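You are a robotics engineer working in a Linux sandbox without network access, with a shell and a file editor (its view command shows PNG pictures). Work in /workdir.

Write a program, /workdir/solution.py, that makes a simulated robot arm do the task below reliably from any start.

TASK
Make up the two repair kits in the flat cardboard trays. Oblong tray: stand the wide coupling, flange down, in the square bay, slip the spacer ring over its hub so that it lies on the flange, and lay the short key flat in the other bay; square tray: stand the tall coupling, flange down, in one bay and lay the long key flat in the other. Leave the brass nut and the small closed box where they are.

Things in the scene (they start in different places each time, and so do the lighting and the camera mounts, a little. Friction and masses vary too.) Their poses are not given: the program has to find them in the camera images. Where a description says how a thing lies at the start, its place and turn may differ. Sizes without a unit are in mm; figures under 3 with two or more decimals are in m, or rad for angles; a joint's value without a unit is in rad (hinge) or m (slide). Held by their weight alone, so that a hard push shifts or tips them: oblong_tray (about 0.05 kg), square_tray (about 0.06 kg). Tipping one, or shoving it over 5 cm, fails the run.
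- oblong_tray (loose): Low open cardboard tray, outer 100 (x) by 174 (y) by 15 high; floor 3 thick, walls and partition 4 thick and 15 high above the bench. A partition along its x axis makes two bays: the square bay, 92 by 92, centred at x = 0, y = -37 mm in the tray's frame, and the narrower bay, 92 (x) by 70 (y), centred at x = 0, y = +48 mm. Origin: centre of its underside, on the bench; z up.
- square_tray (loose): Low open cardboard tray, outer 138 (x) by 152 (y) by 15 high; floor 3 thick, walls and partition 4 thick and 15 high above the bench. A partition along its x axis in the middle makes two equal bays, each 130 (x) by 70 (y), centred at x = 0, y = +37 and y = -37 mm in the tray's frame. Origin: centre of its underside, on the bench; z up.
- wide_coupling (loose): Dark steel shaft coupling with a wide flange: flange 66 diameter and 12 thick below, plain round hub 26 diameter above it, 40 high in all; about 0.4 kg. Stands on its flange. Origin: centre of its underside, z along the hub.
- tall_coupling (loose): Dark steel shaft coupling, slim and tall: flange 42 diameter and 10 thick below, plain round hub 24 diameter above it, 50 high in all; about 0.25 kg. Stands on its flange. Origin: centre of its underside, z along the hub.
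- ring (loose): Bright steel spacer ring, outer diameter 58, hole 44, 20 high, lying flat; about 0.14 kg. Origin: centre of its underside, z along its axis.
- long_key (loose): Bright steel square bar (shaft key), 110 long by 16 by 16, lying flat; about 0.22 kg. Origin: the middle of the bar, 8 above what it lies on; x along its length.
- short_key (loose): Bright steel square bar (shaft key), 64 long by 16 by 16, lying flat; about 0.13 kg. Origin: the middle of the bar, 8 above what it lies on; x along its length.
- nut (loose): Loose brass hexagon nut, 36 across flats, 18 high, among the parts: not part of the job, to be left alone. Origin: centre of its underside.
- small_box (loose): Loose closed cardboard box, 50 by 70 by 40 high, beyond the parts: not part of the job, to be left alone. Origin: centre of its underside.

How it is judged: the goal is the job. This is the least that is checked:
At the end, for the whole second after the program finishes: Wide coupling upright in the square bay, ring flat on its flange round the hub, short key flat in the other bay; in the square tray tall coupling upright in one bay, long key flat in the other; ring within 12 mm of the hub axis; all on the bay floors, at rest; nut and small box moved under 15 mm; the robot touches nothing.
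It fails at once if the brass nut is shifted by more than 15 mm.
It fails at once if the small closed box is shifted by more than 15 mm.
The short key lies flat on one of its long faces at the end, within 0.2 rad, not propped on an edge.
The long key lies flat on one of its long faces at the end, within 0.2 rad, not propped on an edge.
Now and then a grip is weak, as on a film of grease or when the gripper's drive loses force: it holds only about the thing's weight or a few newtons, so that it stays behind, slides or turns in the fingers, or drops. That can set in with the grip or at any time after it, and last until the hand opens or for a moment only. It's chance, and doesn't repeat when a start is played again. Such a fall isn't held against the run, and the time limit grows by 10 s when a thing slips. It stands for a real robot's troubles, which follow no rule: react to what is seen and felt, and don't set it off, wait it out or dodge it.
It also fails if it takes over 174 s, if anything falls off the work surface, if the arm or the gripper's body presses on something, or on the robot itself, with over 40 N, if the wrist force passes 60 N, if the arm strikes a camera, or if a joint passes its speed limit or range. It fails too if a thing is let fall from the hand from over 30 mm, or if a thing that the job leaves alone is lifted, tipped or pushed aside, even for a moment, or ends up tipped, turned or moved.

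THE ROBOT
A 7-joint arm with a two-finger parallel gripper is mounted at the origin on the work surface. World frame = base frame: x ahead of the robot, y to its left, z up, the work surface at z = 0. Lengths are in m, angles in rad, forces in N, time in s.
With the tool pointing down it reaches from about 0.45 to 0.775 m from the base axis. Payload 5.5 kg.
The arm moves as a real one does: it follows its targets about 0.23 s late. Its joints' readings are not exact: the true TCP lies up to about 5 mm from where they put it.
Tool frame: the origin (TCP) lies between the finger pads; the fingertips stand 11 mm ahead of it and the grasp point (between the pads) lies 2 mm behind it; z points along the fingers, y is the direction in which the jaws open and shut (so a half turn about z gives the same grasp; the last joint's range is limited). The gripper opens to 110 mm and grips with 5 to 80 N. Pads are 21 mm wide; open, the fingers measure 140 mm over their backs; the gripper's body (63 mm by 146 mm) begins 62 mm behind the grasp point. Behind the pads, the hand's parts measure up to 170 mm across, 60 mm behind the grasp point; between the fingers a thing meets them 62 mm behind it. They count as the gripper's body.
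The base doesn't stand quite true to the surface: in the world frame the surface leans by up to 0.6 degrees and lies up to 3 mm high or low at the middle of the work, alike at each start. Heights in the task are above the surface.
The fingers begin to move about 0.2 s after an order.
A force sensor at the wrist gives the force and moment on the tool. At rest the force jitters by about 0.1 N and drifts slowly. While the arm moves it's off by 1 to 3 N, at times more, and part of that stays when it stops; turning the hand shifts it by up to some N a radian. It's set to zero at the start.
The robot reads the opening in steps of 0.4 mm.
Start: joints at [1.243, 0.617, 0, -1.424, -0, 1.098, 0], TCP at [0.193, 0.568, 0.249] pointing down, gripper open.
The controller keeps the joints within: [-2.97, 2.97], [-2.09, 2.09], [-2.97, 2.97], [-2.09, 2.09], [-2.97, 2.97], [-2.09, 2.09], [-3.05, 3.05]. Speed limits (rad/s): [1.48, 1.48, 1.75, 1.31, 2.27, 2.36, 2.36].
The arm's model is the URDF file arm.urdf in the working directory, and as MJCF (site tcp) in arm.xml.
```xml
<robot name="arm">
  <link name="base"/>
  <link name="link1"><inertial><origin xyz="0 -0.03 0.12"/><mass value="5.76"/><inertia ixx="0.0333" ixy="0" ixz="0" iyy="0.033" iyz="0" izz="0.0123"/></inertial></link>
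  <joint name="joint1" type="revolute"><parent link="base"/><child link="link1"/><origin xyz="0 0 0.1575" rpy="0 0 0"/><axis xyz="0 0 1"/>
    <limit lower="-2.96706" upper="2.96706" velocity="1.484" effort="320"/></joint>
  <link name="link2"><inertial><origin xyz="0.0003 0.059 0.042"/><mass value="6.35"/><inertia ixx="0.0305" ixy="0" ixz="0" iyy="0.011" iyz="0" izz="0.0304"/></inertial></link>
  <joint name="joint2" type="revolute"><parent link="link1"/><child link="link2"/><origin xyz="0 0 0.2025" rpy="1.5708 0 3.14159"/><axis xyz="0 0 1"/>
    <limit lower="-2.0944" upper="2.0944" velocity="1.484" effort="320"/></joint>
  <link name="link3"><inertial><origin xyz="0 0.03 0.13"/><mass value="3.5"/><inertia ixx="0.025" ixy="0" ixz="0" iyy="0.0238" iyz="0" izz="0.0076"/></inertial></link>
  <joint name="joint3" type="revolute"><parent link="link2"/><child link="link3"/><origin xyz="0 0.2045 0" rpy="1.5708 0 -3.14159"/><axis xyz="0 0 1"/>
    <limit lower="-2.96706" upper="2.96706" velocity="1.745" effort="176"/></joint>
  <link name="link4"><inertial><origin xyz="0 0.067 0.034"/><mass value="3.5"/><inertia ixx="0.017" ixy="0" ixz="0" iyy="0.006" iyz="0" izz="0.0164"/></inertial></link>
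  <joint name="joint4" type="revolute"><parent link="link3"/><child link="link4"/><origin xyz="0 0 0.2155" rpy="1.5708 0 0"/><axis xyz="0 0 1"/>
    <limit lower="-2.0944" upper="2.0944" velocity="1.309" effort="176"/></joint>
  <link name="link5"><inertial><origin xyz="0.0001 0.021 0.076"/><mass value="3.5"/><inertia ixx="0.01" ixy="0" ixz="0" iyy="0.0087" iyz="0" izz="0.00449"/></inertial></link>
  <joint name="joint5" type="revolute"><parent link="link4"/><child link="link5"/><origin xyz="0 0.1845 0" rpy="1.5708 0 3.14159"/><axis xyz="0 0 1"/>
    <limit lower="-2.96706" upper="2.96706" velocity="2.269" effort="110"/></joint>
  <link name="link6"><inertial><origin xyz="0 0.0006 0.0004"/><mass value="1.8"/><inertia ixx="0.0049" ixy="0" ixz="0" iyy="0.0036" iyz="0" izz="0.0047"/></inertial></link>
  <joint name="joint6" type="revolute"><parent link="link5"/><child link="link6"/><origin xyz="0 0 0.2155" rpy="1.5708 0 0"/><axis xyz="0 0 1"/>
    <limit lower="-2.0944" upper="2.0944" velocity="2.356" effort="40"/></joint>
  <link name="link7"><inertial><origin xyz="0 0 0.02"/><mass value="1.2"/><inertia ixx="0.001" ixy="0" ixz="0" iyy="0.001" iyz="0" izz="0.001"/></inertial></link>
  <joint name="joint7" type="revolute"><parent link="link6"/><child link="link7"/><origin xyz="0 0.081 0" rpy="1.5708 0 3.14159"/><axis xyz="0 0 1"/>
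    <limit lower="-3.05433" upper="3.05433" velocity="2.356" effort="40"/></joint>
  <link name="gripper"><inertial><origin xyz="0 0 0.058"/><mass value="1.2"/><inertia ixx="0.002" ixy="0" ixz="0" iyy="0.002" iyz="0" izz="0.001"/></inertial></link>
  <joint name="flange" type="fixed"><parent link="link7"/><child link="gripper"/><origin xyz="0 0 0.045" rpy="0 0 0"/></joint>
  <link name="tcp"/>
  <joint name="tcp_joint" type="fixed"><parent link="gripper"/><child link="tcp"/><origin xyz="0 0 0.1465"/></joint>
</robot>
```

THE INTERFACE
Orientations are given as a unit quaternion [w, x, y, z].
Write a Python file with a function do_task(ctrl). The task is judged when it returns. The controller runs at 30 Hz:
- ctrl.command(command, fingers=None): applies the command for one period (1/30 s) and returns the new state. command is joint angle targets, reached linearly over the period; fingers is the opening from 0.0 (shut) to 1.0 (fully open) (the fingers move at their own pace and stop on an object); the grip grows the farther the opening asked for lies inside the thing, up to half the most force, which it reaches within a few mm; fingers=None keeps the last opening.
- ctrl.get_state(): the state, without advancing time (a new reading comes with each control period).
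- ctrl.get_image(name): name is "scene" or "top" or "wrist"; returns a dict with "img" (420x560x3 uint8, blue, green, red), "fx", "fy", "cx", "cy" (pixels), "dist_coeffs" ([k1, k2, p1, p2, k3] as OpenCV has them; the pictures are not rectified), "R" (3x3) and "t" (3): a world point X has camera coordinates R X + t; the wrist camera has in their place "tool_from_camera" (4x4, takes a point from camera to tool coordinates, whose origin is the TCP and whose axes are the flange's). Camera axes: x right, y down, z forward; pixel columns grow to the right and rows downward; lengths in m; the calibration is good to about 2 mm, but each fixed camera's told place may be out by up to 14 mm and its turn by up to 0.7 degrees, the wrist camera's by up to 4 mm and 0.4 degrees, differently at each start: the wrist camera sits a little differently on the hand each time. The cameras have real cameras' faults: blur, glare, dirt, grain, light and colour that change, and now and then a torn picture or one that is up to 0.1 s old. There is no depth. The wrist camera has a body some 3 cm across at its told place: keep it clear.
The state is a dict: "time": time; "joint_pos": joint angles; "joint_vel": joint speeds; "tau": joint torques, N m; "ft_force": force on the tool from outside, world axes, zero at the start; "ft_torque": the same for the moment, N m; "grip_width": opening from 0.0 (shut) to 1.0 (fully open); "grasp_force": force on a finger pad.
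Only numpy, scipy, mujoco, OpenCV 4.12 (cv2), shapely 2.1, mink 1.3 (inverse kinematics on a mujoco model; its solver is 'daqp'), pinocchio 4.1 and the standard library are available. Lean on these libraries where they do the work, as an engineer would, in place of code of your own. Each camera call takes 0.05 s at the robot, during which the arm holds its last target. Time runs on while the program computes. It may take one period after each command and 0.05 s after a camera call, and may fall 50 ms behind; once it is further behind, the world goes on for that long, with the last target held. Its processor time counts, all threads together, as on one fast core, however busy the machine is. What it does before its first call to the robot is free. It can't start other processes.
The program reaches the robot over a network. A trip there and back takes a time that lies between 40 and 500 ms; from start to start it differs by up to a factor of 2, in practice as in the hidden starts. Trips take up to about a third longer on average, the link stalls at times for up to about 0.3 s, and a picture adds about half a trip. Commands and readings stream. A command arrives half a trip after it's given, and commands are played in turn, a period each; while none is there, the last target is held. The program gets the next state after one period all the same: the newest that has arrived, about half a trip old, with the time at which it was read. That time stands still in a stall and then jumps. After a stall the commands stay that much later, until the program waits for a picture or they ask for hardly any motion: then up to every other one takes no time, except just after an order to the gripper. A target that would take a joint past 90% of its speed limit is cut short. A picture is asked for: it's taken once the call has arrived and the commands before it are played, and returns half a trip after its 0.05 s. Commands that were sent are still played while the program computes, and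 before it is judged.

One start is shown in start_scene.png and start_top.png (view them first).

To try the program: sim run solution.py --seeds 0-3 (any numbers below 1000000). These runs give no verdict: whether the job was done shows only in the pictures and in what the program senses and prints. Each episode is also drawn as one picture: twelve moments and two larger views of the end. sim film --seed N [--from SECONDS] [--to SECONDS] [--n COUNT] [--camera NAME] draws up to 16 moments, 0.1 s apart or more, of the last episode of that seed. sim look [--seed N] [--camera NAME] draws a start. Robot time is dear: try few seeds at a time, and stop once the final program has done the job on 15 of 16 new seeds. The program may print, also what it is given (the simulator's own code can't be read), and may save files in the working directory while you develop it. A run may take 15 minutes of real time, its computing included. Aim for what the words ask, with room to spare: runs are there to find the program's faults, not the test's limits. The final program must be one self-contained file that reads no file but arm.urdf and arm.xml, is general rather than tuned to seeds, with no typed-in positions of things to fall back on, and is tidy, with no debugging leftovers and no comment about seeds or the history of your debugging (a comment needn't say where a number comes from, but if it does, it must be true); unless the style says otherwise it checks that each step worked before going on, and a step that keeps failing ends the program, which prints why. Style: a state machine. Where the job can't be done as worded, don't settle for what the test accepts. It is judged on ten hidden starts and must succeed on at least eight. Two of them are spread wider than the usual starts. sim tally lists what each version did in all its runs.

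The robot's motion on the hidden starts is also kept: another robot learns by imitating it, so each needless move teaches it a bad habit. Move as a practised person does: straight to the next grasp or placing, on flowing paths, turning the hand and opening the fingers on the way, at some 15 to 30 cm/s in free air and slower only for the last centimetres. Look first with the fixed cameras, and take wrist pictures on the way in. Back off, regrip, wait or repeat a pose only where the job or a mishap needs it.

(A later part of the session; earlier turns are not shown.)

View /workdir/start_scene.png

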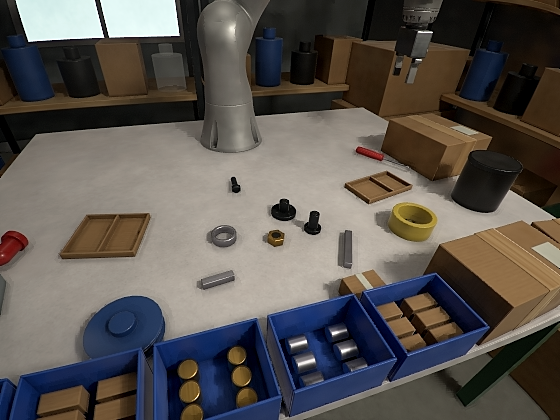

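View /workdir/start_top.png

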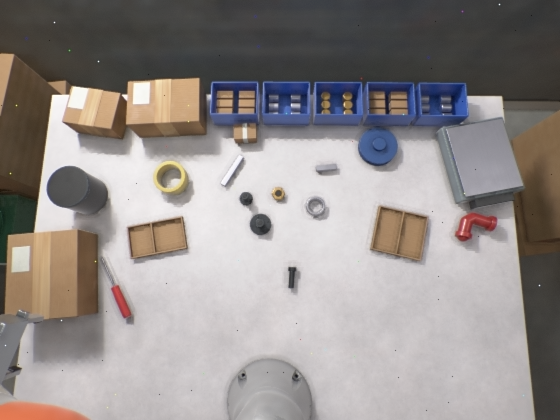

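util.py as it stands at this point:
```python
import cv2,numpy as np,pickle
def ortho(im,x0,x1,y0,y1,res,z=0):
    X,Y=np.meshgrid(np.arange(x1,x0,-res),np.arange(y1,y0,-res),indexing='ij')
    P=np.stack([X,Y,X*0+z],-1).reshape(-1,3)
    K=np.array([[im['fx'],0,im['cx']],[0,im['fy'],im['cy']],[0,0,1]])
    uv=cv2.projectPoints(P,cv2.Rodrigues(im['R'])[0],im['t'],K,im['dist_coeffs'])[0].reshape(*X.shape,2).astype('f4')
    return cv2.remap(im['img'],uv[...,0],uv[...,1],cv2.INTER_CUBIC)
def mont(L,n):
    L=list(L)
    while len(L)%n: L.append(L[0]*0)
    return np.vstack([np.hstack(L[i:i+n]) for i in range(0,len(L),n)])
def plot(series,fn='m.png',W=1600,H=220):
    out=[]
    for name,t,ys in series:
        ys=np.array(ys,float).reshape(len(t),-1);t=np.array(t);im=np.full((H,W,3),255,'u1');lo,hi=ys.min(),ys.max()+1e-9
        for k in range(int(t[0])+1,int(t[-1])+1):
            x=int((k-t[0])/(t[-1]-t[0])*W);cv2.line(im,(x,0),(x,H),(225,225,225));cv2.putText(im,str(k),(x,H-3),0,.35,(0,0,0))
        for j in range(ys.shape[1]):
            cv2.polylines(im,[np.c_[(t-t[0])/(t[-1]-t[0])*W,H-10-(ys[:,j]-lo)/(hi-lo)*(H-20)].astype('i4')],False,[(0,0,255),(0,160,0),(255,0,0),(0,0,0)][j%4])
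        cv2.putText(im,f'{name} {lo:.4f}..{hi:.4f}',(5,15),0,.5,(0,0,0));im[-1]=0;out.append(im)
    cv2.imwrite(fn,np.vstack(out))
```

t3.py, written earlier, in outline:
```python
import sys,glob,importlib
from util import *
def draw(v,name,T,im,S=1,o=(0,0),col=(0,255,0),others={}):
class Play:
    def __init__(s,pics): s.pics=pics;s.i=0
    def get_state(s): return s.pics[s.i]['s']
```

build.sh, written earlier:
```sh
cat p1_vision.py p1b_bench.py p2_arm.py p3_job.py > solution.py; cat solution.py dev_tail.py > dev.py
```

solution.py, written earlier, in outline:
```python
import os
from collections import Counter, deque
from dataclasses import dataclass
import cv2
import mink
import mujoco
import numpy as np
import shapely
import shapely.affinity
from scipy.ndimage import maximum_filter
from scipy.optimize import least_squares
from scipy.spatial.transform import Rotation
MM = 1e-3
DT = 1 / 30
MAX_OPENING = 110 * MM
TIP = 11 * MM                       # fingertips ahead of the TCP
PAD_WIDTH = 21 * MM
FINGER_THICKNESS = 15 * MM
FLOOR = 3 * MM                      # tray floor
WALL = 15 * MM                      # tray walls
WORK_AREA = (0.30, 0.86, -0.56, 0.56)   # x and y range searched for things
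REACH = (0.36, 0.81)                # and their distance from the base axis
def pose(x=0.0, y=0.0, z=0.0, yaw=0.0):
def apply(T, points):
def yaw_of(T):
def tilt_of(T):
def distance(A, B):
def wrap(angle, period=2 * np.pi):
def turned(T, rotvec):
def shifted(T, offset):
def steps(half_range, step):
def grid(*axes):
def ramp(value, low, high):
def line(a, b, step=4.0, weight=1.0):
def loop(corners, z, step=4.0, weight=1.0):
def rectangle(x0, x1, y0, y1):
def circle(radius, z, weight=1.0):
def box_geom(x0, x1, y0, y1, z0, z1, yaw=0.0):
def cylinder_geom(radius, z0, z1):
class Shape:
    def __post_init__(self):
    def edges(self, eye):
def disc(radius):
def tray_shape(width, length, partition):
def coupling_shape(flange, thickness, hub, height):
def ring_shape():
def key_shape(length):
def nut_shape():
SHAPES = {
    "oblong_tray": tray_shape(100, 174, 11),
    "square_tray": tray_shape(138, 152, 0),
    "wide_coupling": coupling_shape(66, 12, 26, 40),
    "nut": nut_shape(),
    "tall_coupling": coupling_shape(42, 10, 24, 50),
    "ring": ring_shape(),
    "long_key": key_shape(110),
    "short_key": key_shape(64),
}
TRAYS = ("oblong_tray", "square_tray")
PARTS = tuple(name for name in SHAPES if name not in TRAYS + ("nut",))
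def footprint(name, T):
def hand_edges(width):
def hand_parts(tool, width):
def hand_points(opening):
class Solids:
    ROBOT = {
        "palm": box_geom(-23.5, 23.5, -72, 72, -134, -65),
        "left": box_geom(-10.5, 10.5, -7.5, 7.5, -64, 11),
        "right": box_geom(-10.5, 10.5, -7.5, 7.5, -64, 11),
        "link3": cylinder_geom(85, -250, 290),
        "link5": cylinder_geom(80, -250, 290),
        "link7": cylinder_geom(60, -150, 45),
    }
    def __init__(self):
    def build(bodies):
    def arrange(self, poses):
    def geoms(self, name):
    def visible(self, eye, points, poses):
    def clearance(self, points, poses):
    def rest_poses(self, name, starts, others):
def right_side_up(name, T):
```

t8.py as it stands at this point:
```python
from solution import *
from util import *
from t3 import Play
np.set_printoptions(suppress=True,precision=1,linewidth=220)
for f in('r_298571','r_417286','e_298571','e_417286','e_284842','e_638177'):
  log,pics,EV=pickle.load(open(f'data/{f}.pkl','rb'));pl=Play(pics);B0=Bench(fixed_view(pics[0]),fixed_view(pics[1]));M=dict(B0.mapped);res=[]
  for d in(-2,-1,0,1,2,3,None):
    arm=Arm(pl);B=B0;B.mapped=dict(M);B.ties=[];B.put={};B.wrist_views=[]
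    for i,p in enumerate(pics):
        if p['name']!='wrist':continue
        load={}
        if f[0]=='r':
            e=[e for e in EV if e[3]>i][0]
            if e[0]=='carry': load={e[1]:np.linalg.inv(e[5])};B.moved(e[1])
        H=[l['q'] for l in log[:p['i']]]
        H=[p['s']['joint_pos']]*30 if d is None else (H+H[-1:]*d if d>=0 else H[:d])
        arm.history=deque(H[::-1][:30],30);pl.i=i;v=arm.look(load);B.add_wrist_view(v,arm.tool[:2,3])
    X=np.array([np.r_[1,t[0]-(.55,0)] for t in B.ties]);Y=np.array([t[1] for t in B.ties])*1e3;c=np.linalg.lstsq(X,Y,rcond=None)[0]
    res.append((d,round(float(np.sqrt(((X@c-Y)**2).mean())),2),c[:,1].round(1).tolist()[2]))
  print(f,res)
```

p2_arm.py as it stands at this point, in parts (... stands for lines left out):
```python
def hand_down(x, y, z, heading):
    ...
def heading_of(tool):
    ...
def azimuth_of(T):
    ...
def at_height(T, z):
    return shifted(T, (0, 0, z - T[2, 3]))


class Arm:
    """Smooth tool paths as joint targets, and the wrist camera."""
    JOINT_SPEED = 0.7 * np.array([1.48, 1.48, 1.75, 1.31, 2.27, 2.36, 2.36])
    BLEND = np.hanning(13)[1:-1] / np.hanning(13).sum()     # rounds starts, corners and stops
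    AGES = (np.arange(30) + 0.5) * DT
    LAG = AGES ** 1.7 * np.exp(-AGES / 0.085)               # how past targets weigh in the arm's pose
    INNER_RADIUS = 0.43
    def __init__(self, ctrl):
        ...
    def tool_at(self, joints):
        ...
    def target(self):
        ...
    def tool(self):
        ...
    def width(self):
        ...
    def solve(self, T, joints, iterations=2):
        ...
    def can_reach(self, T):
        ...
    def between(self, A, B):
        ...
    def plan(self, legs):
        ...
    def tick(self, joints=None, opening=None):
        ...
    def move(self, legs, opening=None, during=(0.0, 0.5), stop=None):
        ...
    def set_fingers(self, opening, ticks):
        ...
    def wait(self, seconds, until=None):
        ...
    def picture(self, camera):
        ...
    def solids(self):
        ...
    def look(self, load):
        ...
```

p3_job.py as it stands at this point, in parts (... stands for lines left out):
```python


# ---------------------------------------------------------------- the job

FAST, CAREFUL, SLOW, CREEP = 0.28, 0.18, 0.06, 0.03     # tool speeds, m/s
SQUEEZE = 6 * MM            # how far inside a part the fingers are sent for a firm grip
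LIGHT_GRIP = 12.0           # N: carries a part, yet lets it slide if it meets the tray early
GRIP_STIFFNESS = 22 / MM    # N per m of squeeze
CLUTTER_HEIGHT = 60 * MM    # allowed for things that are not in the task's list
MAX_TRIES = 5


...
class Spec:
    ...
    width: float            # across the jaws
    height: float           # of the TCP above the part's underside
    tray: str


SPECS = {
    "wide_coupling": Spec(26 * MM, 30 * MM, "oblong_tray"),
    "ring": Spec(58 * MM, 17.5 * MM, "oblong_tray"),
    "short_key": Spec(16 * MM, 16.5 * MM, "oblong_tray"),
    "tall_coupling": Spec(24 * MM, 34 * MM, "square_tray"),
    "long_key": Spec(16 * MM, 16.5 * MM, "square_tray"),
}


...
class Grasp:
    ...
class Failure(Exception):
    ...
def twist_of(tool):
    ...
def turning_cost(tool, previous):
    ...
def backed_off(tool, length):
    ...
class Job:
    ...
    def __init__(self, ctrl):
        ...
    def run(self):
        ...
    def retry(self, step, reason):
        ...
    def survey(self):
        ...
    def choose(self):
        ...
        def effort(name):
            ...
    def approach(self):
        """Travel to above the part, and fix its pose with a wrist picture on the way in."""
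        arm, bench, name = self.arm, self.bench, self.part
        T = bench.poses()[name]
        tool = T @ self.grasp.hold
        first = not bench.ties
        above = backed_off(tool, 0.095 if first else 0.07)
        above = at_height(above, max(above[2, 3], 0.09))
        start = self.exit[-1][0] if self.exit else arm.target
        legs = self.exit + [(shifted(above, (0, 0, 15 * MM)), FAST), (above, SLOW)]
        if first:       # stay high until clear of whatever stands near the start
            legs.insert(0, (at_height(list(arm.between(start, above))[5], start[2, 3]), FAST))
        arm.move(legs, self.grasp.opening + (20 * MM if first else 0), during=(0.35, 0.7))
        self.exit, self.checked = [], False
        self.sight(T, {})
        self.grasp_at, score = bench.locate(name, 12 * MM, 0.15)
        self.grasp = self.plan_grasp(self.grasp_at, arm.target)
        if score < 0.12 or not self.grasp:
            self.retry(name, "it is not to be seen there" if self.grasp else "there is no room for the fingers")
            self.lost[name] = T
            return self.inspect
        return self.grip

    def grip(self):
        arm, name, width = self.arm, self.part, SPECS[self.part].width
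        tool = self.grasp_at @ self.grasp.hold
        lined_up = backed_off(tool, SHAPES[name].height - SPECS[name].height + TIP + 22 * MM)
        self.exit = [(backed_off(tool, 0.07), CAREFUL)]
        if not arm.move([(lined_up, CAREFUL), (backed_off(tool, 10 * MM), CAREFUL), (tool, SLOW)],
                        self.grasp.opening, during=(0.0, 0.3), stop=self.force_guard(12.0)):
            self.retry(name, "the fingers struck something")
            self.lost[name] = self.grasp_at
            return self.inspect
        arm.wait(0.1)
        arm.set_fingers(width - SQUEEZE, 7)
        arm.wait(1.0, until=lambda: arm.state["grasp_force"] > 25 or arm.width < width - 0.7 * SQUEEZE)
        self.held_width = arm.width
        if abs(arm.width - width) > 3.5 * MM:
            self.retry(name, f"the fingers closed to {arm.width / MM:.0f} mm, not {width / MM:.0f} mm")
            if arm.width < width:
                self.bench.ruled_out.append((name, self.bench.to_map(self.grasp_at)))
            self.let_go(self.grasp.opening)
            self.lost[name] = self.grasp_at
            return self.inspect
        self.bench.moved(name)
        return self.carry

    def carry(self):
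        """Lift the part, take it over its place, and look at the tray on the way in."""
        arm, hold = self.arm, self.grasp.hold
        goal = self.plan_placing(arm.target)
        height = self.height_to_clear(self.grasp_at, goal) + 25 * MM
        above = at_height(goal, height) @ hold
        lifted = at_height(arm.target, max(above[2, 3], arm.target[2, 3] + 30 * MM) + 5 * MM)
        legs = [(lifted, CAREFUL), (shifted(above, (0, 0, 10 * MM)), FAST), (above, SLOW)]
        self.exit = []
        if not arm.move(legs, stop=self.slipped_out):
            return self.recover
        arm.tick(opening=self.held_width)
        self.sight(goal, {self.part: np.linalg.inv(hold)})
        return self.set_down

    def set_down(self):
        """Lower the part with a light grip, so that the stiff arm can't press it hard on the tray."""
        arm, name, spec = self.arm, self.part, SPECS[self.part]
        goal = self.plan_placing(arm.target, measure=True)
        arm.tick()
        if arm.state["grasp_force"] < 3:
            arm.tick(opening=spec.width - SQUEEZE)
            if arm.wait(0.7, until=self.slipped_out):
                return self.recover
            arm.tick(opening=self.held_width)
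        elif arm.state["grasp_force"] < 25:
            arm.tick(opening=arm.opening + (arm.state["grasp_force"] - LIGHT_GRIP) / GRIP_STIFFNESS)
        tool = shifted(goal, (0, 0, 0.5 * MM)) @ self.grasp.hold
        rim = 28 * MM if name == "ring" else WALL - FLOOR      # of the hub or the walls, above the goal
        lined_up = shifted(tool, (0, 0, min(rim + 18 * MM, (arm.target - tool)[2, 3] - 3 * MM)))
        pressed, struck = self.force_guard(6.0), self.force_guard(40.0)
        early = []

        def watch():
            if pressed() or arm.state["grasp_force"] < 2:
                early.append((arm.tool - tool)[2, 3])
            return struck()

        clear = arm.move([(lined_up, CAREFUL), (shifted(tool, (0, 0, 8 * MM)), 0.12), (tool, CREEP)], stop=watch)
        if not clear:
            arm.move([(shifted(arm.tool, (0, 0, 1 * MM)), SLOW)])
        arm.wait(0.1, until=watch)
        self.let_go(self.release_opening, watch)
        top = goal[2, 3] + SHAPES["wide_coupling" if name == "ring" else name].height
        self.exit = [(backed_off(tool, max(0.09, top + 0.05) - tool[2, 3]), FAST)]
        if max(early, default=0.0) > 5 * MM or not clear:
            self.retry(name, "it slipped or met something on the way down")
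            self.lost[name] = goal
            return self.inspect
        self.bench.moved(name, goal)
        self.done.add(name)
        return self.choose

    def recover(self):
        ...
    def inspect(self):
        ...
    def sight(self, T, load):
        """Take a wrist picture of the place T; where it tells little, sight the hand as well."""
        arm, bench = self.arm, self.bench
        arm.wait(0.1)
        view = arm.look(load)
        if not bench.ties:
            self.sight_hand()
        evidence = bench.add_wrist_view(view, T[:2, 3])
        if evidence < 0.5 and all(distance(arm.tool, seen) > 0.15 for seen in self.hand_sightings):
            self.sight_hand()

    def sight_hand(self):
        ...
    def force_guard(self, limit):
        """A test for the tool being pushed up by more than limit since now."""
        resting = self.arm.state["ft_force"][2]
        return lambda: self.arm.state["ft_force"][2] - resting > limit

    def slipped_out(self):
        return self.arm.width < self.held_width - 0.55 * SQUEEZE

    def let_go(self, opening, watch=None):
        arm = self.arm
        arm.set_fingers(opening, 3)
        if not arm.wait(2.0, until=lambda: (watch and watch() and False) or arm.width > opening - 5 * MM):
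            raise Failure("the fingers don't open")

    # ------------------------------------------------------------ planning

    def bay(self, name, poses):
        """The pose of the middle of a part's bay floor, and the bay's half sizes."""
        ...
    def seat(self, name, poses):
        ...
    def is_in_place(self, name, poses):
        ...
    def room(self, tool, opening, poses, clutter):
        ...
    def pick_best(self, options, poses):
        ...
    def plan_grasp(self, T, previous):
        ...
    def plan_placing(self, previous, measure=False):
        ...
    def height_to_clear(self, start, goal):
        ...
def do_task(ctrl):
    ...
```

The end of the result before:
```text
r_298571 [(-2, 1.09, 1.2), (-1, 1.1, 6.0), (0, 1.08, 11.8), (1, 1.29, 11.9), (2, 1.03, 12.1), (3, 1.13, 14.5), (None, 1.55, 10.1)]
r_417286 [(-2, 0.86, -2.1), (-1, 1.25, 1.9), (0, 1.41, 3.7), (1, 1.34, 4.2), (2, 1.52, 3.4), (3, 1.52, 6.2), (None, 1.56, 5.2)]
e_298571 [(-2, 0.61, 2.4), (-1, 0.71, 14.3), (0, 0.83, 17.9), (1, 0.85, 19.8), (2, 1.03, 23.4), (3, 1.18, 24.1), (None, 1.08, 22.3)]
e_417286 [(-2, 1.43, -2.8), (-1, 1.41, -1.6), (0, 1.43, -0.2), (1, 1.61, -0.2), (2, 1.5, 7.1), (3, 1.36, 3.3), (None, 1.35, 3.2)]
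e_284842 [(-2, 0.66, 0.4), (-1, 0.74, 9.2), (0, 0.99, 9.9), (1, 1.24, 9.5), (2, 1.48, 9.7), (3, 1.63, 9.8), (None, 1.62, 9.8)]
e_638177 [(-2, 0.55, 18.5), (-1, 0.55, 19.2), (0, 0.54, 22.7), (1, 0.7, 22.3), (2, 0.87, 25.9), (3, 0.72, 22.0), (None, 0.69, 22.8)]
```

```bash
cd /workdir; sed -i 's/(-2,-1,0,1,2,3,None)/(-5,-4,-3,-2,-1,0)/' t8.py; python t8.py
```

```text
r_298571 [(-5, 1.79, -12.2), (-4, 1.31, -5.4), (-3, 1.13, 0.0), (-2, 1.09, 1.2), (-1, 1.1, 6.0), (0, 1.08, 11.8)]
r_417286 [(-5, 2.11, -8.5), (-4, 1.5, -5.6), (-3, 1.05, -2.0), (-2, 0.86, -2.1), (-1, 1.25, 1.9), (0, 1.41, 3.7)]
e_298571 [(-5, 1.25, -11.3), (-4, 0.88, -2.6), (-3, 0.96, 1.2), (-2, 0.61, 2.4), (-1, 0.71, 14.3), (0, 0.83, 17.9)]
e_417286 [(-5, 2.44, -5.4), (-4, 1.5, -4.6), (-3, 1.31, -3.0), (-2, 1.43, -2.8), (-1, 1.41, -1.6), (0, 1.43, -0.2)]
e_284842 [(-5, 1.97, -5.1), (-4, 1.37, -3.3), (-3, 0.78, 0.3), (-2, 0.66, 0.4), (-1, 0.74, 9.2), (0, 0.99, 9.9)]
e_638177 [(-5, 2.35, 11.6), (-4, 1.48, 13.4), (-3, 1.04, 17.7), (-2, 0.55, 18.5), (-1, 0.55, 19.2), (0, 0.54, 22.7)]
```

```bash
cd /workdir; python - <<'E'
s=open('p2_arm.py').read()
s=s.replace('''    AGES = (np.arange(30) + 0.5) * DT
    LAG = AGES ** 1.7 * np.exp(-AGES / 0.085)               # how past targets weigh in the arm's pose
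''','''    AGES = np.maximum(np.arange(32) - 1.5, 0) * DT
    LAG = AGES ** 1.7 * np.exp(-AGES / 0.085)               # how past targets weigh in a picture's pose
''')
open('p2_arm.py','w').write(s)
s=open('p3_job.py').read()
s=s.replace('''        start = self.exit[-1][0] if self.exit else arm.target
        legs = self.exit + [(shifted(above, (0, 0, 15 * MM)), FAST), (above, SLOW)]
        if first:       # stay high until clear of whatever stands near the start
            legs.insert(0, (at_height(list(arm.between(start, above))[5], start[2, 3]), FAST))
''','''        legs = self.exit + [(shifted(above, (0, 0, SETTLE)), FAST), (above, SLOW)]
        if first:       # stay high until clear of whatever stands near the start
            way = list(arm.between(arm.target, above))
            legs.insert(0, (at_height(way[len(way) // 4], arm.target[2, 3]), FAST))
''').replace("above[2, 3], 0.09))","above[2, 3], 0.085))").replace("0.095 if first else 0.07","0.095 if first else 0.065")
s=s.replace('''        height = self.height_to_clear(self.grasp_at, goal) + 25 * MM
        above = at_height(goal, height) @ hold
        lifted = at_height(arm.target, max(above[2, 3], arm.target[2, 3] + 30 * MM) + 5 * MM)
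        legs = [(lifted, CAREFUL), (shifted(above, (0, 0, 10 * MM)), FAST), (above, SLOW)]
''','''        above = shifted(goal, (0, 0, SPECS[self.part].rim + 22 * MM))
        height = max(self.height_to_clear(self.grasp_at, goal) + 28 * MM, above[2, 3] + SETTLE)
        over = at_height(goal, height) @ hold
        lifted = at_height(arm.target, max(over[2, 3], arm.target[2, 3] + 35 * MM))
        legs = [(lifted, CAREFUL), (over, FAST), (shifted(above, (0, 0, SETTLE)) @ hold, CAREFUL), (above @ hold, SLOW)]
''')
s=s.replace('''        arm.tick(opening=self.held_width)
        self.sight''','''        self.held_width = min(arm.width, self.held_width + 2 * MM)
        arm.tick(opening=self.held_width)
        self.sight''')
s=s.replace('''        rim = 28 * MM if name == "ring" else WALL - FLOOR      # of the hub or the walls, above the goal
        lined_up = shifted(tool, (0, 0, min(rim + 18 * MM, (arm.target - tool)[2, 3] - 3 * MM)))
''','''        lined_up = shifted(tool, (0, 0, spec.rim + 16 * MM))
''').replace("0.5 * MM)) @ self.grasp.hold","0.6 * MM)) @ self.grasp.hold").replace("[(lined_up, CAREFUL), (shifted(tool, (0, 0, 8 * MM)), 0.12), (tool, CREEP)]","[(lined_up, 0.1), (shifted(tool, (0, 0, 7 * MM)), 0.12), (tool, CREEP)]")
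s=s.replace("        arm.wait(0.1, until=watch)\n","        arm.wait(DT, until=watch)\n")
s=s.replace("max(0.09, top + 0.05) - tool[2, 3]), FAST)]","max(0.09, top + 0.055) - tool[2, 3]), CAREFUL)]").replace("0.28, 0.18, 0.06","0.28, 0.2, 0.06")
s=s.replace('''    tray: str
''','''    tray: str
    rim: float = WALL - FLOOR   # height above its seat of what it could catch on: walls or hub
''').replace('17.5 * MM, "oblong_tray"),','17.5 * MM, "oblong_tray", 28 * MM),')
s=s.replace("SQUEEZE = 6","SETTLE = 22 * MM            # slow descent before a wrist picture, in which sideways motion dies out\nSQUEEZE = 6")
s=s.replace("        arm.wait(0.1)\n        view = arm.look(load)","        arm.wait(DT)\n        view = arm.look(load)")
s=s.replace('''        arm.set_fingers(opening, 3)
        if not arm.wait(2.0, until=lambda: (watch and watch() and False) or arm.width > opening - 5 * MM):
            raise Failure("the fingers don't open")
''','''        arm.set_fingers(opening, 3)
        for _ in range(round(2 / DT)):
            if arm.width > self.held_width + 2 * MM:
                return
            watch()
            arm.tick()
        raise Failure("the fingers don't open")
''').replace("watch=None):\n        arm = self.arm","watch=lambda: None):\n        arm = self.arm")
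s=s.replace("self.let_go(self.grasp.opening)","self.let_go(max(self.grasp.opening, arm.width + 8 * MM))")
open('p3_job.py','w').write(s)
E
sh build.sh; sim run dev.py --seeds 3-8 | grep -v drawn
```

```text
seed 3: ran (48.31 s, 1.85 s of it while the program computed)
  peaks (forces smoothed over 0.04 s; joint_speed as a share of its limit): {'wrist_N': 8.24, 'joint_speed': 0.58}
  printed:
      0.6 survey None 
     10.3 set_down wide_coupling reg0.84[2.9 7.4] loc0.43[-1.2  0.8] w25.3 f40 o48 tw-0.0 reg1.21[0.9 9.5] loc0.53[0. 0.] grip6 Fz-0
     17.6 set_down ring reg0.60[-0.4  8.3] loc0.36[-1.2 -0.8] w57.9 f40 o80 tw-0.0 reg0.96[0.9 9.5] loc0.13[ 0.8 -4.6] grip22 Fz-0
    short_key: it slipped or met something on the way down
     25.3 set_down short_key reg1.16[1.4 8.2] loc0.45[0. 0.] w15.5 f40 o38 tw-0.5 reg1.11[0.9 9.2] loc0.49[-0.6  0. ] grip40 Fz-0
     27.7 inspect short_key wide 0.39[ 0.4  2.5 -0.2] tall 0.22[-237.4  201.1   -3. ] ring 0.53[-0.3  2.7  0. ] long 0.40[-345.2  239.5   -3. ] shor 0.54[ 2.8  2.2 -0.1]
     35.5 set_down tall_coupling reg0.59[1.2 7.1] loc0.29[ 0.8 -0.6] w23.5 f40 o46 tw0.3 reg0.92[ 2.5 10.2] loc0.55[0.  1.4] grip5 Fz0
     44.6 set_down long_key reg0.66[-0.5  7.2] loc0.43[-1.2  0. ] w15.5 f40 o38 tw-1.1 reg1.12[ 2.4 10.2] loc0.59[0.  0.6] grip7 Fz0
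     46.8 inspect long_key wide 0.39[ 0.3  1.6 -0.2] tall 0.36[ 0.  -1.4  0.2] ring 0.53[-0.1  2.8  0. ] long 0.49[-0.8 -3.3 -0.2] shor 0.54[ 2.8  2.2 -0.1]
    Both kits are made up.
    tag 284842
seed 4: stopped at 24.29 s: the force at the wrist passed 60 N (24.29 s, 0.98 s of it while the program computed)
  peaks (forces smoothed over 0.04 s; joint_speed as a share of its limit): {'wrist_N': 66.81, 'joint_speed': 0.68}
  printed:
      0.5 survey None 
     10.9 set_down tall_coupling reg1.27[10.4 -0.9] loc0.47[0.6 0. ] w23.5 f40 o46 tw0.0 reg0.96[13.3 -7. ] loc0.54[ 0.  -0.6] grip19 Fz0
     18.1 set_down long_key reg1.16[12.1 -3.9] loc0.43[-0.6  0. ] w15.5 f40 o38 tw1.2 reg1.30[14.5 -6.8] loc0.55[-2.   0.6] grip14 Fz0
    tag 638177
seed 5: stopped at 18.99 s: the force at the wrist passed 60 N (18.99 s, 1.01 s of it while the program computed)
  peaks (forces smoothed over 0.04 s; joint_speed as a share of its limit): {'wrist_N': 63.63, 'joint_speed': 0.7}
  printed:
      0.5 survey None 
     11.6 set_down tall_coupling reg0.58[ 5.9 -1.5] loc0.31[-0.6  0.6] w23.1 f40 o46 tw-0.0 reg0.49[ 5.1 -0. ] loc0.38[0. 0.] grip11 Fz-0
    tag 224094
seed 6: ran (49.94 s, 2.15 s of it while the program computed)
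  peaks (forces smoothed over 0.04 s; joint_speed as a share of its limit): {'wrist_N': 30.72, 'joint_speed': 0.7}
  printed:
      0.5 survey None 
     10.5 set_down tall_coupling reg1.25[6.2 0.5] loc0.36[0.6 0. ] w23.5 f40 o46 tw-0.0 reg0.56[ 3.4 -1.7] loc0.40[-0.6  0. ] grip19 Fz0
    long_key: it slipped or met something on the way down
     18.3 set_down long_key reg0.45[4.7 0.1] loc0.28[0. 0.] w15.5 f40 o38 tw-1.4 reg0.65[ 2.7 -0.8] loc0.38[-1.4  1.2] grip0 Fz55
     21.0 inspect long_key wide 0.38[158. -18.  -3.] tall 0.42[ 1.3  0.7 -0.2] ring 0.26[ -72.2 -240.4  -12. ] long 0.57[-3.5  0.4 -0.1] shor 0.30[ 178.3 -335.    -3. ]
    wide_coupling: it slipped or met something on the way down
     28.0 set_down wide_coupling reg0.43[6.8 1.3] loc0.25[0.6 0.4] w25.3 f40 o48 tw0.3 reg0.80[6.8 2.4] loc0.39[0.6 0.6] grip0 Fz6
     30.4 inspect wide_coupling wide 0.45[-2.  -1.3 -0.1] tall 0.37[ 1.9  0.6 -0.2] ring 0.31[  52.2 -279.4  -15. ] long 0.57[-3.5 -0.2 -0.1] shor 0.28[ 178.2 -333.8   -3. ]
     37.8 set_down ring reg1.01[3.7 0.6] loc0.21[0.6 0. ] w57.1 f40 o80 tw0.3 reg0.86[6.6 2.8] loc0.33[ 1.4 -0.6] grip18 Fz0
     46.2 set_down short_key reg0.40[3.6 0.8] loc0.18[ 0.  -1.4] w15.5 f40 o38 tw-1.6 reg0.70[6.1 5.1] loc0.38[1.2 0.8] grip17 Fz-0
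     48.5 inspect short_key wide 0.33[-3.1 -0.3 -0.1] tall 0.41[ 1.4  1.1 -0.2] ring 0.48[ 1.7 -1.1 -0. ] long 0.57[-3.5  0.4 -0.1] shor 0.49[0.9 1.  0.3]
    Both kits are made up.
    tag 489672
seed 7: ran (47.82 s, 1.05 s of it while the program computed)
  peaks (forces smoothed over 0.04 s; joint_speed as a share of its limit): {'wrist_N': 6.67, 'joint_speed': 0.7}
  printed:
      0.5 survey None 
     11.1 set_down wide_coupling reg0.94[5.  0.1] loc0.47[0. 0.] w25.3 f40 o48 tw-0.0 reg0.91[ 1.9 -1.4] loc0.50[0. 0.] grip6 Fz-0
     19.6 set_down tall_coupling reg0.77[ 1.9 -1.8] loc0.41[-0.6  0. ] w23.1 f40 o46 tw0.0 reg1.11[8.8 3.2] loc0.60[0.  0.6] grip5 Fz-0
     28.3 set_down ring reg0.67[6.6 1.1] loc0.42[-1.2  0.6] w57.1 f40 o80 tw-0.0 reg0.95[ 1.  -1.4] loc0.07[ 2.  -4.6] grip22 Fz0
     35.6 set_down short_key reg0.79[ 2.9 -0.2] loc0.37[-2.  -0.6] w15.5 f40 o38 tw1.2 reg0.82[ 1.7 -1.1] loc0.50[0.  0.6] grip4 Fz-0
     43.6 set_down long_key reg0.56[3.6 1.5] loc0.38[-1.2  0.6] w15.5 f40 o38 tw1.5 reg1.06[8.5 3.1] loc0.62[0.  0.6] grip8 Fz-0
     46.3 inspect long_key wide 0.39[ 1.5 -0.5 -0.2] tall 0.43[ 0.7 -0.1  0.1] ring 0.52[1.5 1.3 0. ] long 0.51[ 1.6  1.  -0.1] shor 0.57[ 4.5 -0.   0.3]
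    Both kits are made up.
    tag 779783
seed 8: ran (45.72 s, 1.02 s of it while the program computed)
  peaks (forces smoothed over 0.04 s; joint_speed as a share of its limit): {'wrist_N': 5.66, 'joint_speed': 0.6}
  printed:
      0.5 survey None 
     10.6 set_down tall_coupling reg1.81[0.5 4.9] loc0.52[0. 0.] w23.1 f40 o46 tw-0.0 reg1.15[-2.   2.8] loc0.50[0. 0.] grip5 Fz0
     18.2 set_down long_key reg0.93[-0.7  5. ] loc0.47[-2.  0.] w15.5 f40 o38 tw1.4 reg1.41[-1.9  3.2] loc0.56[0. 0.] grip5 Fz-0
     25.6 set_down wide_coupling reg0.69[0.8 5.3] loc0.42[0.6 0. ] w25.3 f40 o48 tw0.3 reg0.98[1.9 5.2] loc0.52[2.6 0. ] grip4 Fz-0
     32.8 set_down ring reg0.93[-0.3  4.5] loc0.35[ 0.8 -0.6] w57.5 f40 o80 tw0.3 reg0.92[1.9 5. ] loc0.16[4.6 4.6] grip7 Fz-0
     41.8 set_down short_key reg0.55[-1.7  5.1] loc0.44[0.6 0.6] w15.5 f40 o38 tw-0.1 reg0.99[1.3 5.1] loc0.50[-1.2  0.6] grip5 Fz-0
     44.2 inspect short_key wide 0.44[ 2.9 -1.2 -0.1] tall 0.46[ 3.   2.3 -0.2] ring 0.51[ 3.4 -0.2  0. ] long 0.62[-0.6  3.6  0.2] shor 0.52[ 1.5 -1.   0.2]
    Both kits are made up.
    tag 605459
6 run
```

```bash
cd /workdir; cat > t9.py <<'E'
import sys
from solution import *
from util import *
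from t3 import Play
np.set_printoptions(suppress=True,precision=1,linewidth=220)
tag=sys.argv[1];log,pics,EV=pickle.load(open(f'data/r_{tag}.pkl','rb'));arm=Arm(Play(pics))
a,b=map(float,sys.argv[2:4]);st=int(sys.argv[4])
for i,l in enumerate(log):
    if a<l['time']<b:
        for e in EV:
            if e[2]==i:print('--',e[:2])
        if i%st==0:print('%.2f'%l['time'],arm.tool_at(l['joint_pos'])[:3,3]*1e3,'zc%.1f cmd%.2f w%.2f gf%.1f'%(arm.tool_at(l['q'])[2,3]*1e3,l['f']*110,l['grip_width']*110,l['grasp_force']),l['ft_force'])
E
python t9.py 638177 22.3 25 2; echo; python t9.py 224094 17 20 2; echo; python t9.py 489672 16 18.5 2
```

```text
22.37 [578.5  15.   56.9] zc90.0 cmd20.00 w25.34 gf40.0 [ 1.6  0.1 -4.1]
22.43 [577.5  17.4  66.1] zc90.0 cmd20.00 w25.34 gf40.0 [ 1.2 -0.1 -3.1]
22.50 [575.3  22.6  74.1] zc90.0 cmd20.00 w25.34 gf40.0 [ 1.3 -1.1 -2.6]
22.57 [571.5  31.2  79.9] zc90.0 cmd20.00 w25.34 gf40.0 [ 1.3 -1.1 -2.9]
22.63 [566.4  42.8  83.8] zc89.4 cmd20.00 w25.34 gf40.0 [ 0.8 -0.6 -2.3]
22.70 [560.2  56.4  86.3] zc87.9 cmd20.00 w25.34 gf40.0 [ 0.3 -0.5 -2.7]
22.77 [553.4  71.4  87.7] zc85.1 cmd20.00 w25.34 gf40.0 [-0.7  0.5 -2.1]
22.83 [546.4  86.8  88.5] zc81.4 cmd20.00 w25.34 gf40.0 [-1.1  0.6 -3.1]
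22.90 [539.4 101.5  88.7] zc77.4 cmd20.00 w25.34 gf40.0 [-0.2  1.6 -3.1]
22.97 [533.3 114.2  88.1] zc73.6 cmd20.00 w25.34 gf40.0 [-0.7  2.4 -3.3]
23.03 [528.5 123.7  86.7] zc70.6 cmd20.00 w25.34 gf40.0 [-0.9  2.9 -2.9]
23.10 [525.2 130.2  84.4] zc68.8 cmd20.00 w25.34 gf40.0 [-1.1  2.3 -3.3]
23.17 [523.  134.3  81.6] zc68.1 cmd20.00 w25.34 gf40.0 [-0.4  2.  -3.4]
23.23 [521.6 136.8  78.4] zc68.0 cmd20.00 w25.34 gf40.0 [-0.6  1.7 -3.3]
23.30 [520.7 138.3  75.4] zc68.0 cmd25.34 w25.34 gf40.0 [-0.4  1.3 -3.8]
-- ('carry', 'wide_coupling')
23.63 [519.5 140.3  68.6] zc68.0 cmd25.81 w25.72 gf13.4 [-0.1  0.7 -4. ]
23.70 [519.4 140.4  68.3] zc67.8 cmd25.81 w25.72 gf10.9 [-0.2  0.7 -3.6]
23.77 [519.4 140.4  68.1] zc66.4 cmd25.81 w25.72 gf10.8 [-0.2  0.7 -3.6]
23.83 [519.4 140.4  68. ] zc62.7 cmd25.81 w25.72 gf10.8 [-0.2  0.6 -3.4]
23.90 [519.4 140.5  68. ] zc56.7 cmd25.81 w25.72 gf10.8 [-0.1  0.7 -3.5]
23.97 [519.4 140.5  67.7] zc49.8 cmd25.81 w25.72 gf4.3 [-0.2  0.7 -3.3]
24.03 [519.4 140.5  66.8] zc44.0 cmd25.81 w25.72 gf1.0 [-0.2  1.1 -1.2]
24.10 [519.5 140.5  64.8] zc40.0 cmd25.81 w25.72 gf0.2 [0.2 0.8 0.6]
24.17 [519.5 140.5  61.3] zc37.6 cmd25.81 w25.72 gf0.0 [0.2 1.2 0.6]

17.01 [531.1 124.4  98. ] zc95.3 cmd10.00 w15.51 gf40.0 [ 1.8  0.3 -1.2]
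17.07 [536.6 131.7  98. ] zc89.4 cmd10.00 w15.51 gf40.0 [ 1.5 -0.5 -2.1]
17.14 [542.1 138.9  98. ] zc81.5 cmd10.00 w15.51 gf40.0 [ 1.2 -1.3 -1.7]
17.21 [547.5 146.   97.8] zc74.2 cmd10.00 w15.51 gf40.0 [ 1.6 -0.7 -2.6]
17.27 [552.5 152.7  96.6] zc69.0 cmd10.00 w15.51 gf40.0 [ 1.9 -0.2 -0.5]
17.34 [556.8 158.3  94. ] zc64.9 cmd10.00 w15.51 gf40.0 [ 1.5 -0.1 -0.4]
17.41 [559.9 162.6  89.6] zc61.0 cmd10.00 w15.51 gf40.0 [ 1.5  0.8 -1.3]
17.48 [561.9 165.5  84.2] zc57.6 cmd10.00 w15.51 gf40.0 [ 1.5  0.1 -2.6]
17.54 [563.3 167.4  78.8] zc55.4 cmd10.00 w15.51 gf40.0 [ 1.1 -0.2 -2.5]
17.61 [564.  168.5  73.7] zc54.4 cmd10.00 w15.51 gf40.0 [ 0.7 -0.3 -2.8]
17.68 [564.5 169.2  69. ] zc54.2 cmd10.00 w15.51 gf40.0 [ 0.7 -0.6 -3.3]
17.74 [564.7 169.6  64.8] zc54.2 cmd15.51 w15.51 gf40.0 [ 1.4 -0.5 -3.5]
-- ('carry', 'long_key')
18.09 [565.  170.1  55. ] zc54.2 cmd15.51 w15.89 gf21.8 [ 1.2 -0.8 -2.5]
18.16 [565.  170.1  54.6] zc54.2 cmd15.96 w15.89 gf13.6 [ 0.9 -0.8 -2.5]
18.23 [565.  170.1  54.4] zc53.7 cmd15.96 w15.89 gf13.6 [ 0.9 -0.7 -2.4]
18.29 [565.  170.1  54.3] zc51.7 cmd15.96 w15.89 gf13.6 [ 0.8 -0.7 -2.5]
18.36 [565.1 170.1  54.2] zc47.5 cmd15.96 w15.89 gf13.6 [ 0.9 -0.6 -2.5]
18.43 [565.  170.1  54.1] zc41.2 cmd15.96 w15.89 gf13.6 [ 1.  -0.8 -2.2]
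18.49 [565.  170.4  53.8] zc34.5 cmd15.96 w15.89 gf0.3 [ 1.2 -0.9 -0.1]
18.56 [565.  170.9  52.9] zc29.1 cmd15.96 w15.89 gf0.0 [ 1.4 -0.8  0.4]
18.62 [564.8 171.7  50.8] zc25.6 cmd15.96 w15.89 gf0.0 [ 0.7 -0.6  0.9]
18.69 [564.6 172.6  47.4] zc23.4 cmd15.96 w15.89 gf0.0 [ 1.3 -0.3  0.6]
18.76 [564.3 173.4  42.9] zc21.9 cmd15.96 w15.89 gf0.0 [ 1.3 -0.8  0.1]
18.82 [564.1 173.9  38.1] zc21.1 cmd15.96 w15.89 gf0.0 [ 1.  -0.3  0. ]
18.89 [564.  174.2  33.6] zc20.8 cmd15.96 w15.89 gf0.0 [ 0.7 -0.3 -0.3]

16.01 [ 538.5 -210.3  100.2] zc93.4 cmd10.00 w15.51 gf40.0 [-0.1 -1.8 -1.4]
16.07 [ 551.2 -215.2  100.2] zc85.8 cmd10.00 w15.51 gf40.0 [-0.3 -1.1 -0.8]
16.14 [ 563.6 -219.9  100. ] zc78.2 cmd10.00 w15.51 gf40.0 [ 0.2 -1.9 -1. ]
16.21 [ 575.2 -224.4   98.9] zc72.5 cmd10.00 w15.51 gf40.0 [ 1.4 -2.8 -0.4]
16.27 [ 584.8 -228.1   96.2] zc68.2 cmd10.00 w15.51 gf40.0 [ 2.3 -2.7 -1.4]
16.34 [ 592.  -230.9   91.9] zc64.2 cmd10.00 w15.51 gf40.0 [ 1.8 -2.1 -1.8]
16.40 [ 596.4 -232.6   87.3] zc60.7 cmd10.00 w15.51 gf40.0 [ 2.  -1.9 -1.6]
16.48 [ 599.9 -233.9   81.2] zc58.1 cmd10.00 w15.51 gf40.0 [ 1.5 -1.3 -2. ]
16.54 [ 601.8 -234.6   76. ] zc56.8 cmd10.00 w15.51 gf40.0 [ 1.  -1.5 -2. ]
16.61 [ 602.9 -235.1   71.3] zc56.4 cmd10.00 w15.51 gf40.0 [ 0.8 -1.9 -2.6]
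16.68 [ 603.5 -235.3   67.1] zc56.4 cmd15.51 w15.51 gf40.0 [ 1.  -1.1 -2.2]
-- ('carry', 'long_key')
17.01 [ 604.4 -235.6   57.4] zc56.4 cmd15.51 w15.89 gf22.2 [ 0.5 -1.4 -2.1]
17.05 [ 604.4 -235.6   57. ] zc56.4 cmd15.97 w15.89 gf14.1 [ 0.5 -1.2 -2. ]
17.05 [ 604.4 -235.6   57. ] zc55.8 cmd15.97 w15.89 gf14.1 [ 0.5 -1.2 -2. ]
17.05 [ 604.4 -235.6   57. ] zc53.4 cmd15.97 w15.89 gf14.1 [ 0.5 -1.2 -2. ]
17.27 [ 604.4 -235.7   56.4] zc48.7 cmd15.97 w15.89 gf13.6 [ 0.6 -1.  -1.8]
17.34 [ 604.4 -235.7   56.4] zc42.0 cmd15.97 w15.89 gf13.6 [ 0.5 -1.  -1.9]
17.41 [ 604.4 -235.7   56.3] zc35.4 cmd15.97 w15.89 gf13.6 [ 0.6 -1.  -1.9]
17.48 [ 604.4 -235.6   56.2] zc30.4 cmd15.97 w15.89 gf13.6 [ 0.6 -1.  -1.8]
17.54 [ 604.3 -235.6   55.8] zc27.2 cmd15.97 w15.89 gf0.0 [ 0.7 -1.2  0.6]
17.61 [ 604.2 -235.5   54.5] zc25.2 cmd15.97 w15.89 gf0.0 [ 0.7 -1.3  0.7]
17.68 [ 603.9 -235.2   51.8] zc23.9 cmd15.97 w15.89 gf0.0 [ 0.2 -1.1  0.3]
17.74 [ 603.6 -235.    47.7] zc23.2 cmd15.97 w15.89 gf0.0 [ 0.5 -1.3  0.8]
17.81 [ 603.3 -234.8   42.9] zc23.0 cmd15.97 w15.89 gf0.0 [ 0.5 -1.1  0.2]
17.88 [ 603.  -234.6   38.1] zc23.0 cmd15.97 w15.89 gf0.0 [ 1.1 -1.   0. ]
17.93 [ 602.9 -234.5   34.4] zc23.0 cmd20.65 w15.89 gf0.0 [ 0.6 -1.5 -0.5]
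18.01 [ 603.  -234.8   31.2] zc23.0 cmd30.00 w15.89 gf27.7 [-12.4  -4.7  54.9]
18.07 [ 602.9 -234.6   28.4] zc23.0 cmd30.00 w15.89 gf0.5 [ 0.2 -1.9  0.3]
18.14 [ 602.7 -234.5   26.2] zc23.0 cmd30.00 w15.89 gf0.4 [ 0.6 -2.2  0.7]
18.20 [ 602.6 -234.5   25.1] zc23.0 cmd30.00 w15.89 gf0.4 [ 0.5 -2.1  0.8]
18.27 [ 602.6 -234.5   24.2] zc23.0 cmd30.00 w15.89 gf0.5 [ 0.4 -2.   0.9]
18.34 [ 602.6 -234.4   23.7] zc23.0 cmd30.00 w17.78 gf0.0 [ 0.4 -1.2  0. ]
-- ('set_down', 'long_key')
18.41 [ 602.6 -234.4   23.4] zc23.4 cmd30.00 w24.97 gf0.0 [ 0.5 -1.1  0.2]
18.48 [ 602.6 -234.4   23.2] zc26.1 cmd30.00 w28.75 gf0.0 [ 0.5 -1.1  0.2]
```

```bash
cd /workdir; cat > t10.py <<'E'
from t3 import *
from solution import *
import t3
out=[]
for tag in(284842,779783,605459,489672):
    log,pics,EV=pickle.load(open(f'data/r_{tag}.pkl','rb'));pl=Play(pics);arm=Arm(pl)
    e=[e for e in EV if e[:2]==('carry','ring')][0];i=max(k for k in range(e[3]) if pics[k]['name']=='wrist');pl.i=i
    arm.history=deque([l['q'] for l in log[:pics[i]['i']]][::-1][:32],32);v=arm.look({'ring':np.linalg.inv(e[5])})
    T=e[4]['wide_coupling'];U,s=fit(in_place(v),'wide_coupling',T,.006);ed,sh=v.seen_edges('wide_coupling',T);print(s,sh)
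    im=v.picture['img'];im=cv2.resize((255*(im/np.percentile(im,99.5)).clip(0,1)**.5).astype('u1')[160:320,190:350],None,fx=3,fy=3)
    for p in v.project(apply(T,ed[:,:3])):cv2.circle(im,tuple(((p-(190,160)+.5)*3).astype(int)),1,(0,255,0),-1)
    out.append(im)
cv2.imwrite('m.png',mont(out,4))
E
python t10.py; python t9.py 284842 23 24.6 2
```

View /workdir/m.png

```text
0.12924911081790924 0.9037558685446011
0.07027535140514374 0.892018779342723
0.2205950766801834 0.892018779342723
0.22059108316898346 0.915492957746479
-- ('carry', 'short_key')
23.29 [ 481.2 -119.8   56.9] zc56.3 cmd10.00 w15.89 gf1.4 [ 0.2 -0.3 -1.3]
23.36 [ 481.2 -119.9   56.7] zc56.3 cmd10.00 w15.89 gf1.3 [ 0.4 -0.4 -1.3]
23.43 [ 481.2 -120.    56.5] zc56.3 cmd10.00 w15.89 gf1.3 [ 0.3 -0.4 -1.4]
23.49 [ 481.2 -120.    56.4] zc56.3 cmd10.00 w15.89 gf1.3 [ 0.2 -0.4 -1.2]
23.55 [ 481.2 -120.    56.4] zc56.3 cmd10.00 w15.89 gf1.3 [ 0.4 -0.3 -1.3]
23.62 [ 481.2 -120.    56.4] zc56.3 cmd10.00 w15.89 gf1.3 [ 0.3 -0.3 -1.4]
23.69 [ 481.2 -120.    56.3] zc56.3 cmd10.00 w15.51 gf40.0 [ 0.2 -0.4 -1.4]
23.76 [ 481.2 -120.    56.3] zc56.3 cmd10.00 w15.51 gf40.0 [ 0.2 -0.3 -1.4]
23.82 [ 481.2 -120.    56.3] zc56.3 cmd10.00 w15.51 gf40.0 [ 0.2 -0.4 -1.3]
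23.89 [ 481.2 -120.    56.3] zc56.3 cmd10.00 w15.51 gf40.0 [ 0.3 -0.2 -1.3]
23.96 [ 481.2 -120.    56.3] zc56.3 cmd10.00 w15.51 gf40.0 [ 0.2 -0.4 -1.3]
24.02 [ 481.1 -120.    56.3] zc56.3 cmd15.89 w15.51 gf40.0 [ 0.2 -0.3 -1.3]
24.09 [ 481.2 -120.    56.3] zc56.1 cmd15.89 w15.51 gf40.0 [ 0.2 -0.4 -1.2]
24.16 [ 481.2 -120.    56.3] zc54.7 cmd15.89 w15.51 gf40.0 [ 0.2 -0.4 -1.4]
24.23 [ 481.2 -120.    56.3] zc51.1 cmd15.89 w15.51 gf40.0 [ 0.1 -0.4 -1.4]
24.29 [ 481.2 -120.    56.3] zc45.1 cmd15.89 w15.51 gf40.0 [ 0.1 -0.3 -1.3]
24.36 [ 481.2 -120.    56.2] zc38.2 cmd15.89 w15.51 gf40.0 [ 0.2 -0.4 -1.2]
24.43 [ 481.1 -120.    55.7] zc32.3 cmd15.89 w15.89 gf2.4 [ 0.1 -0.4 -0.6]
24.49 [ 481.1 -120.    54.3] zc28.4 cmd15.89 w15.89 gf1.3 [ 0.  -0.4 -0.2]
24.56 [ 481.  -120.    51.5] zc25.9 cmd15.89 w15.89 gf1.3 [ 0.1 -0.2 -0.4]
```

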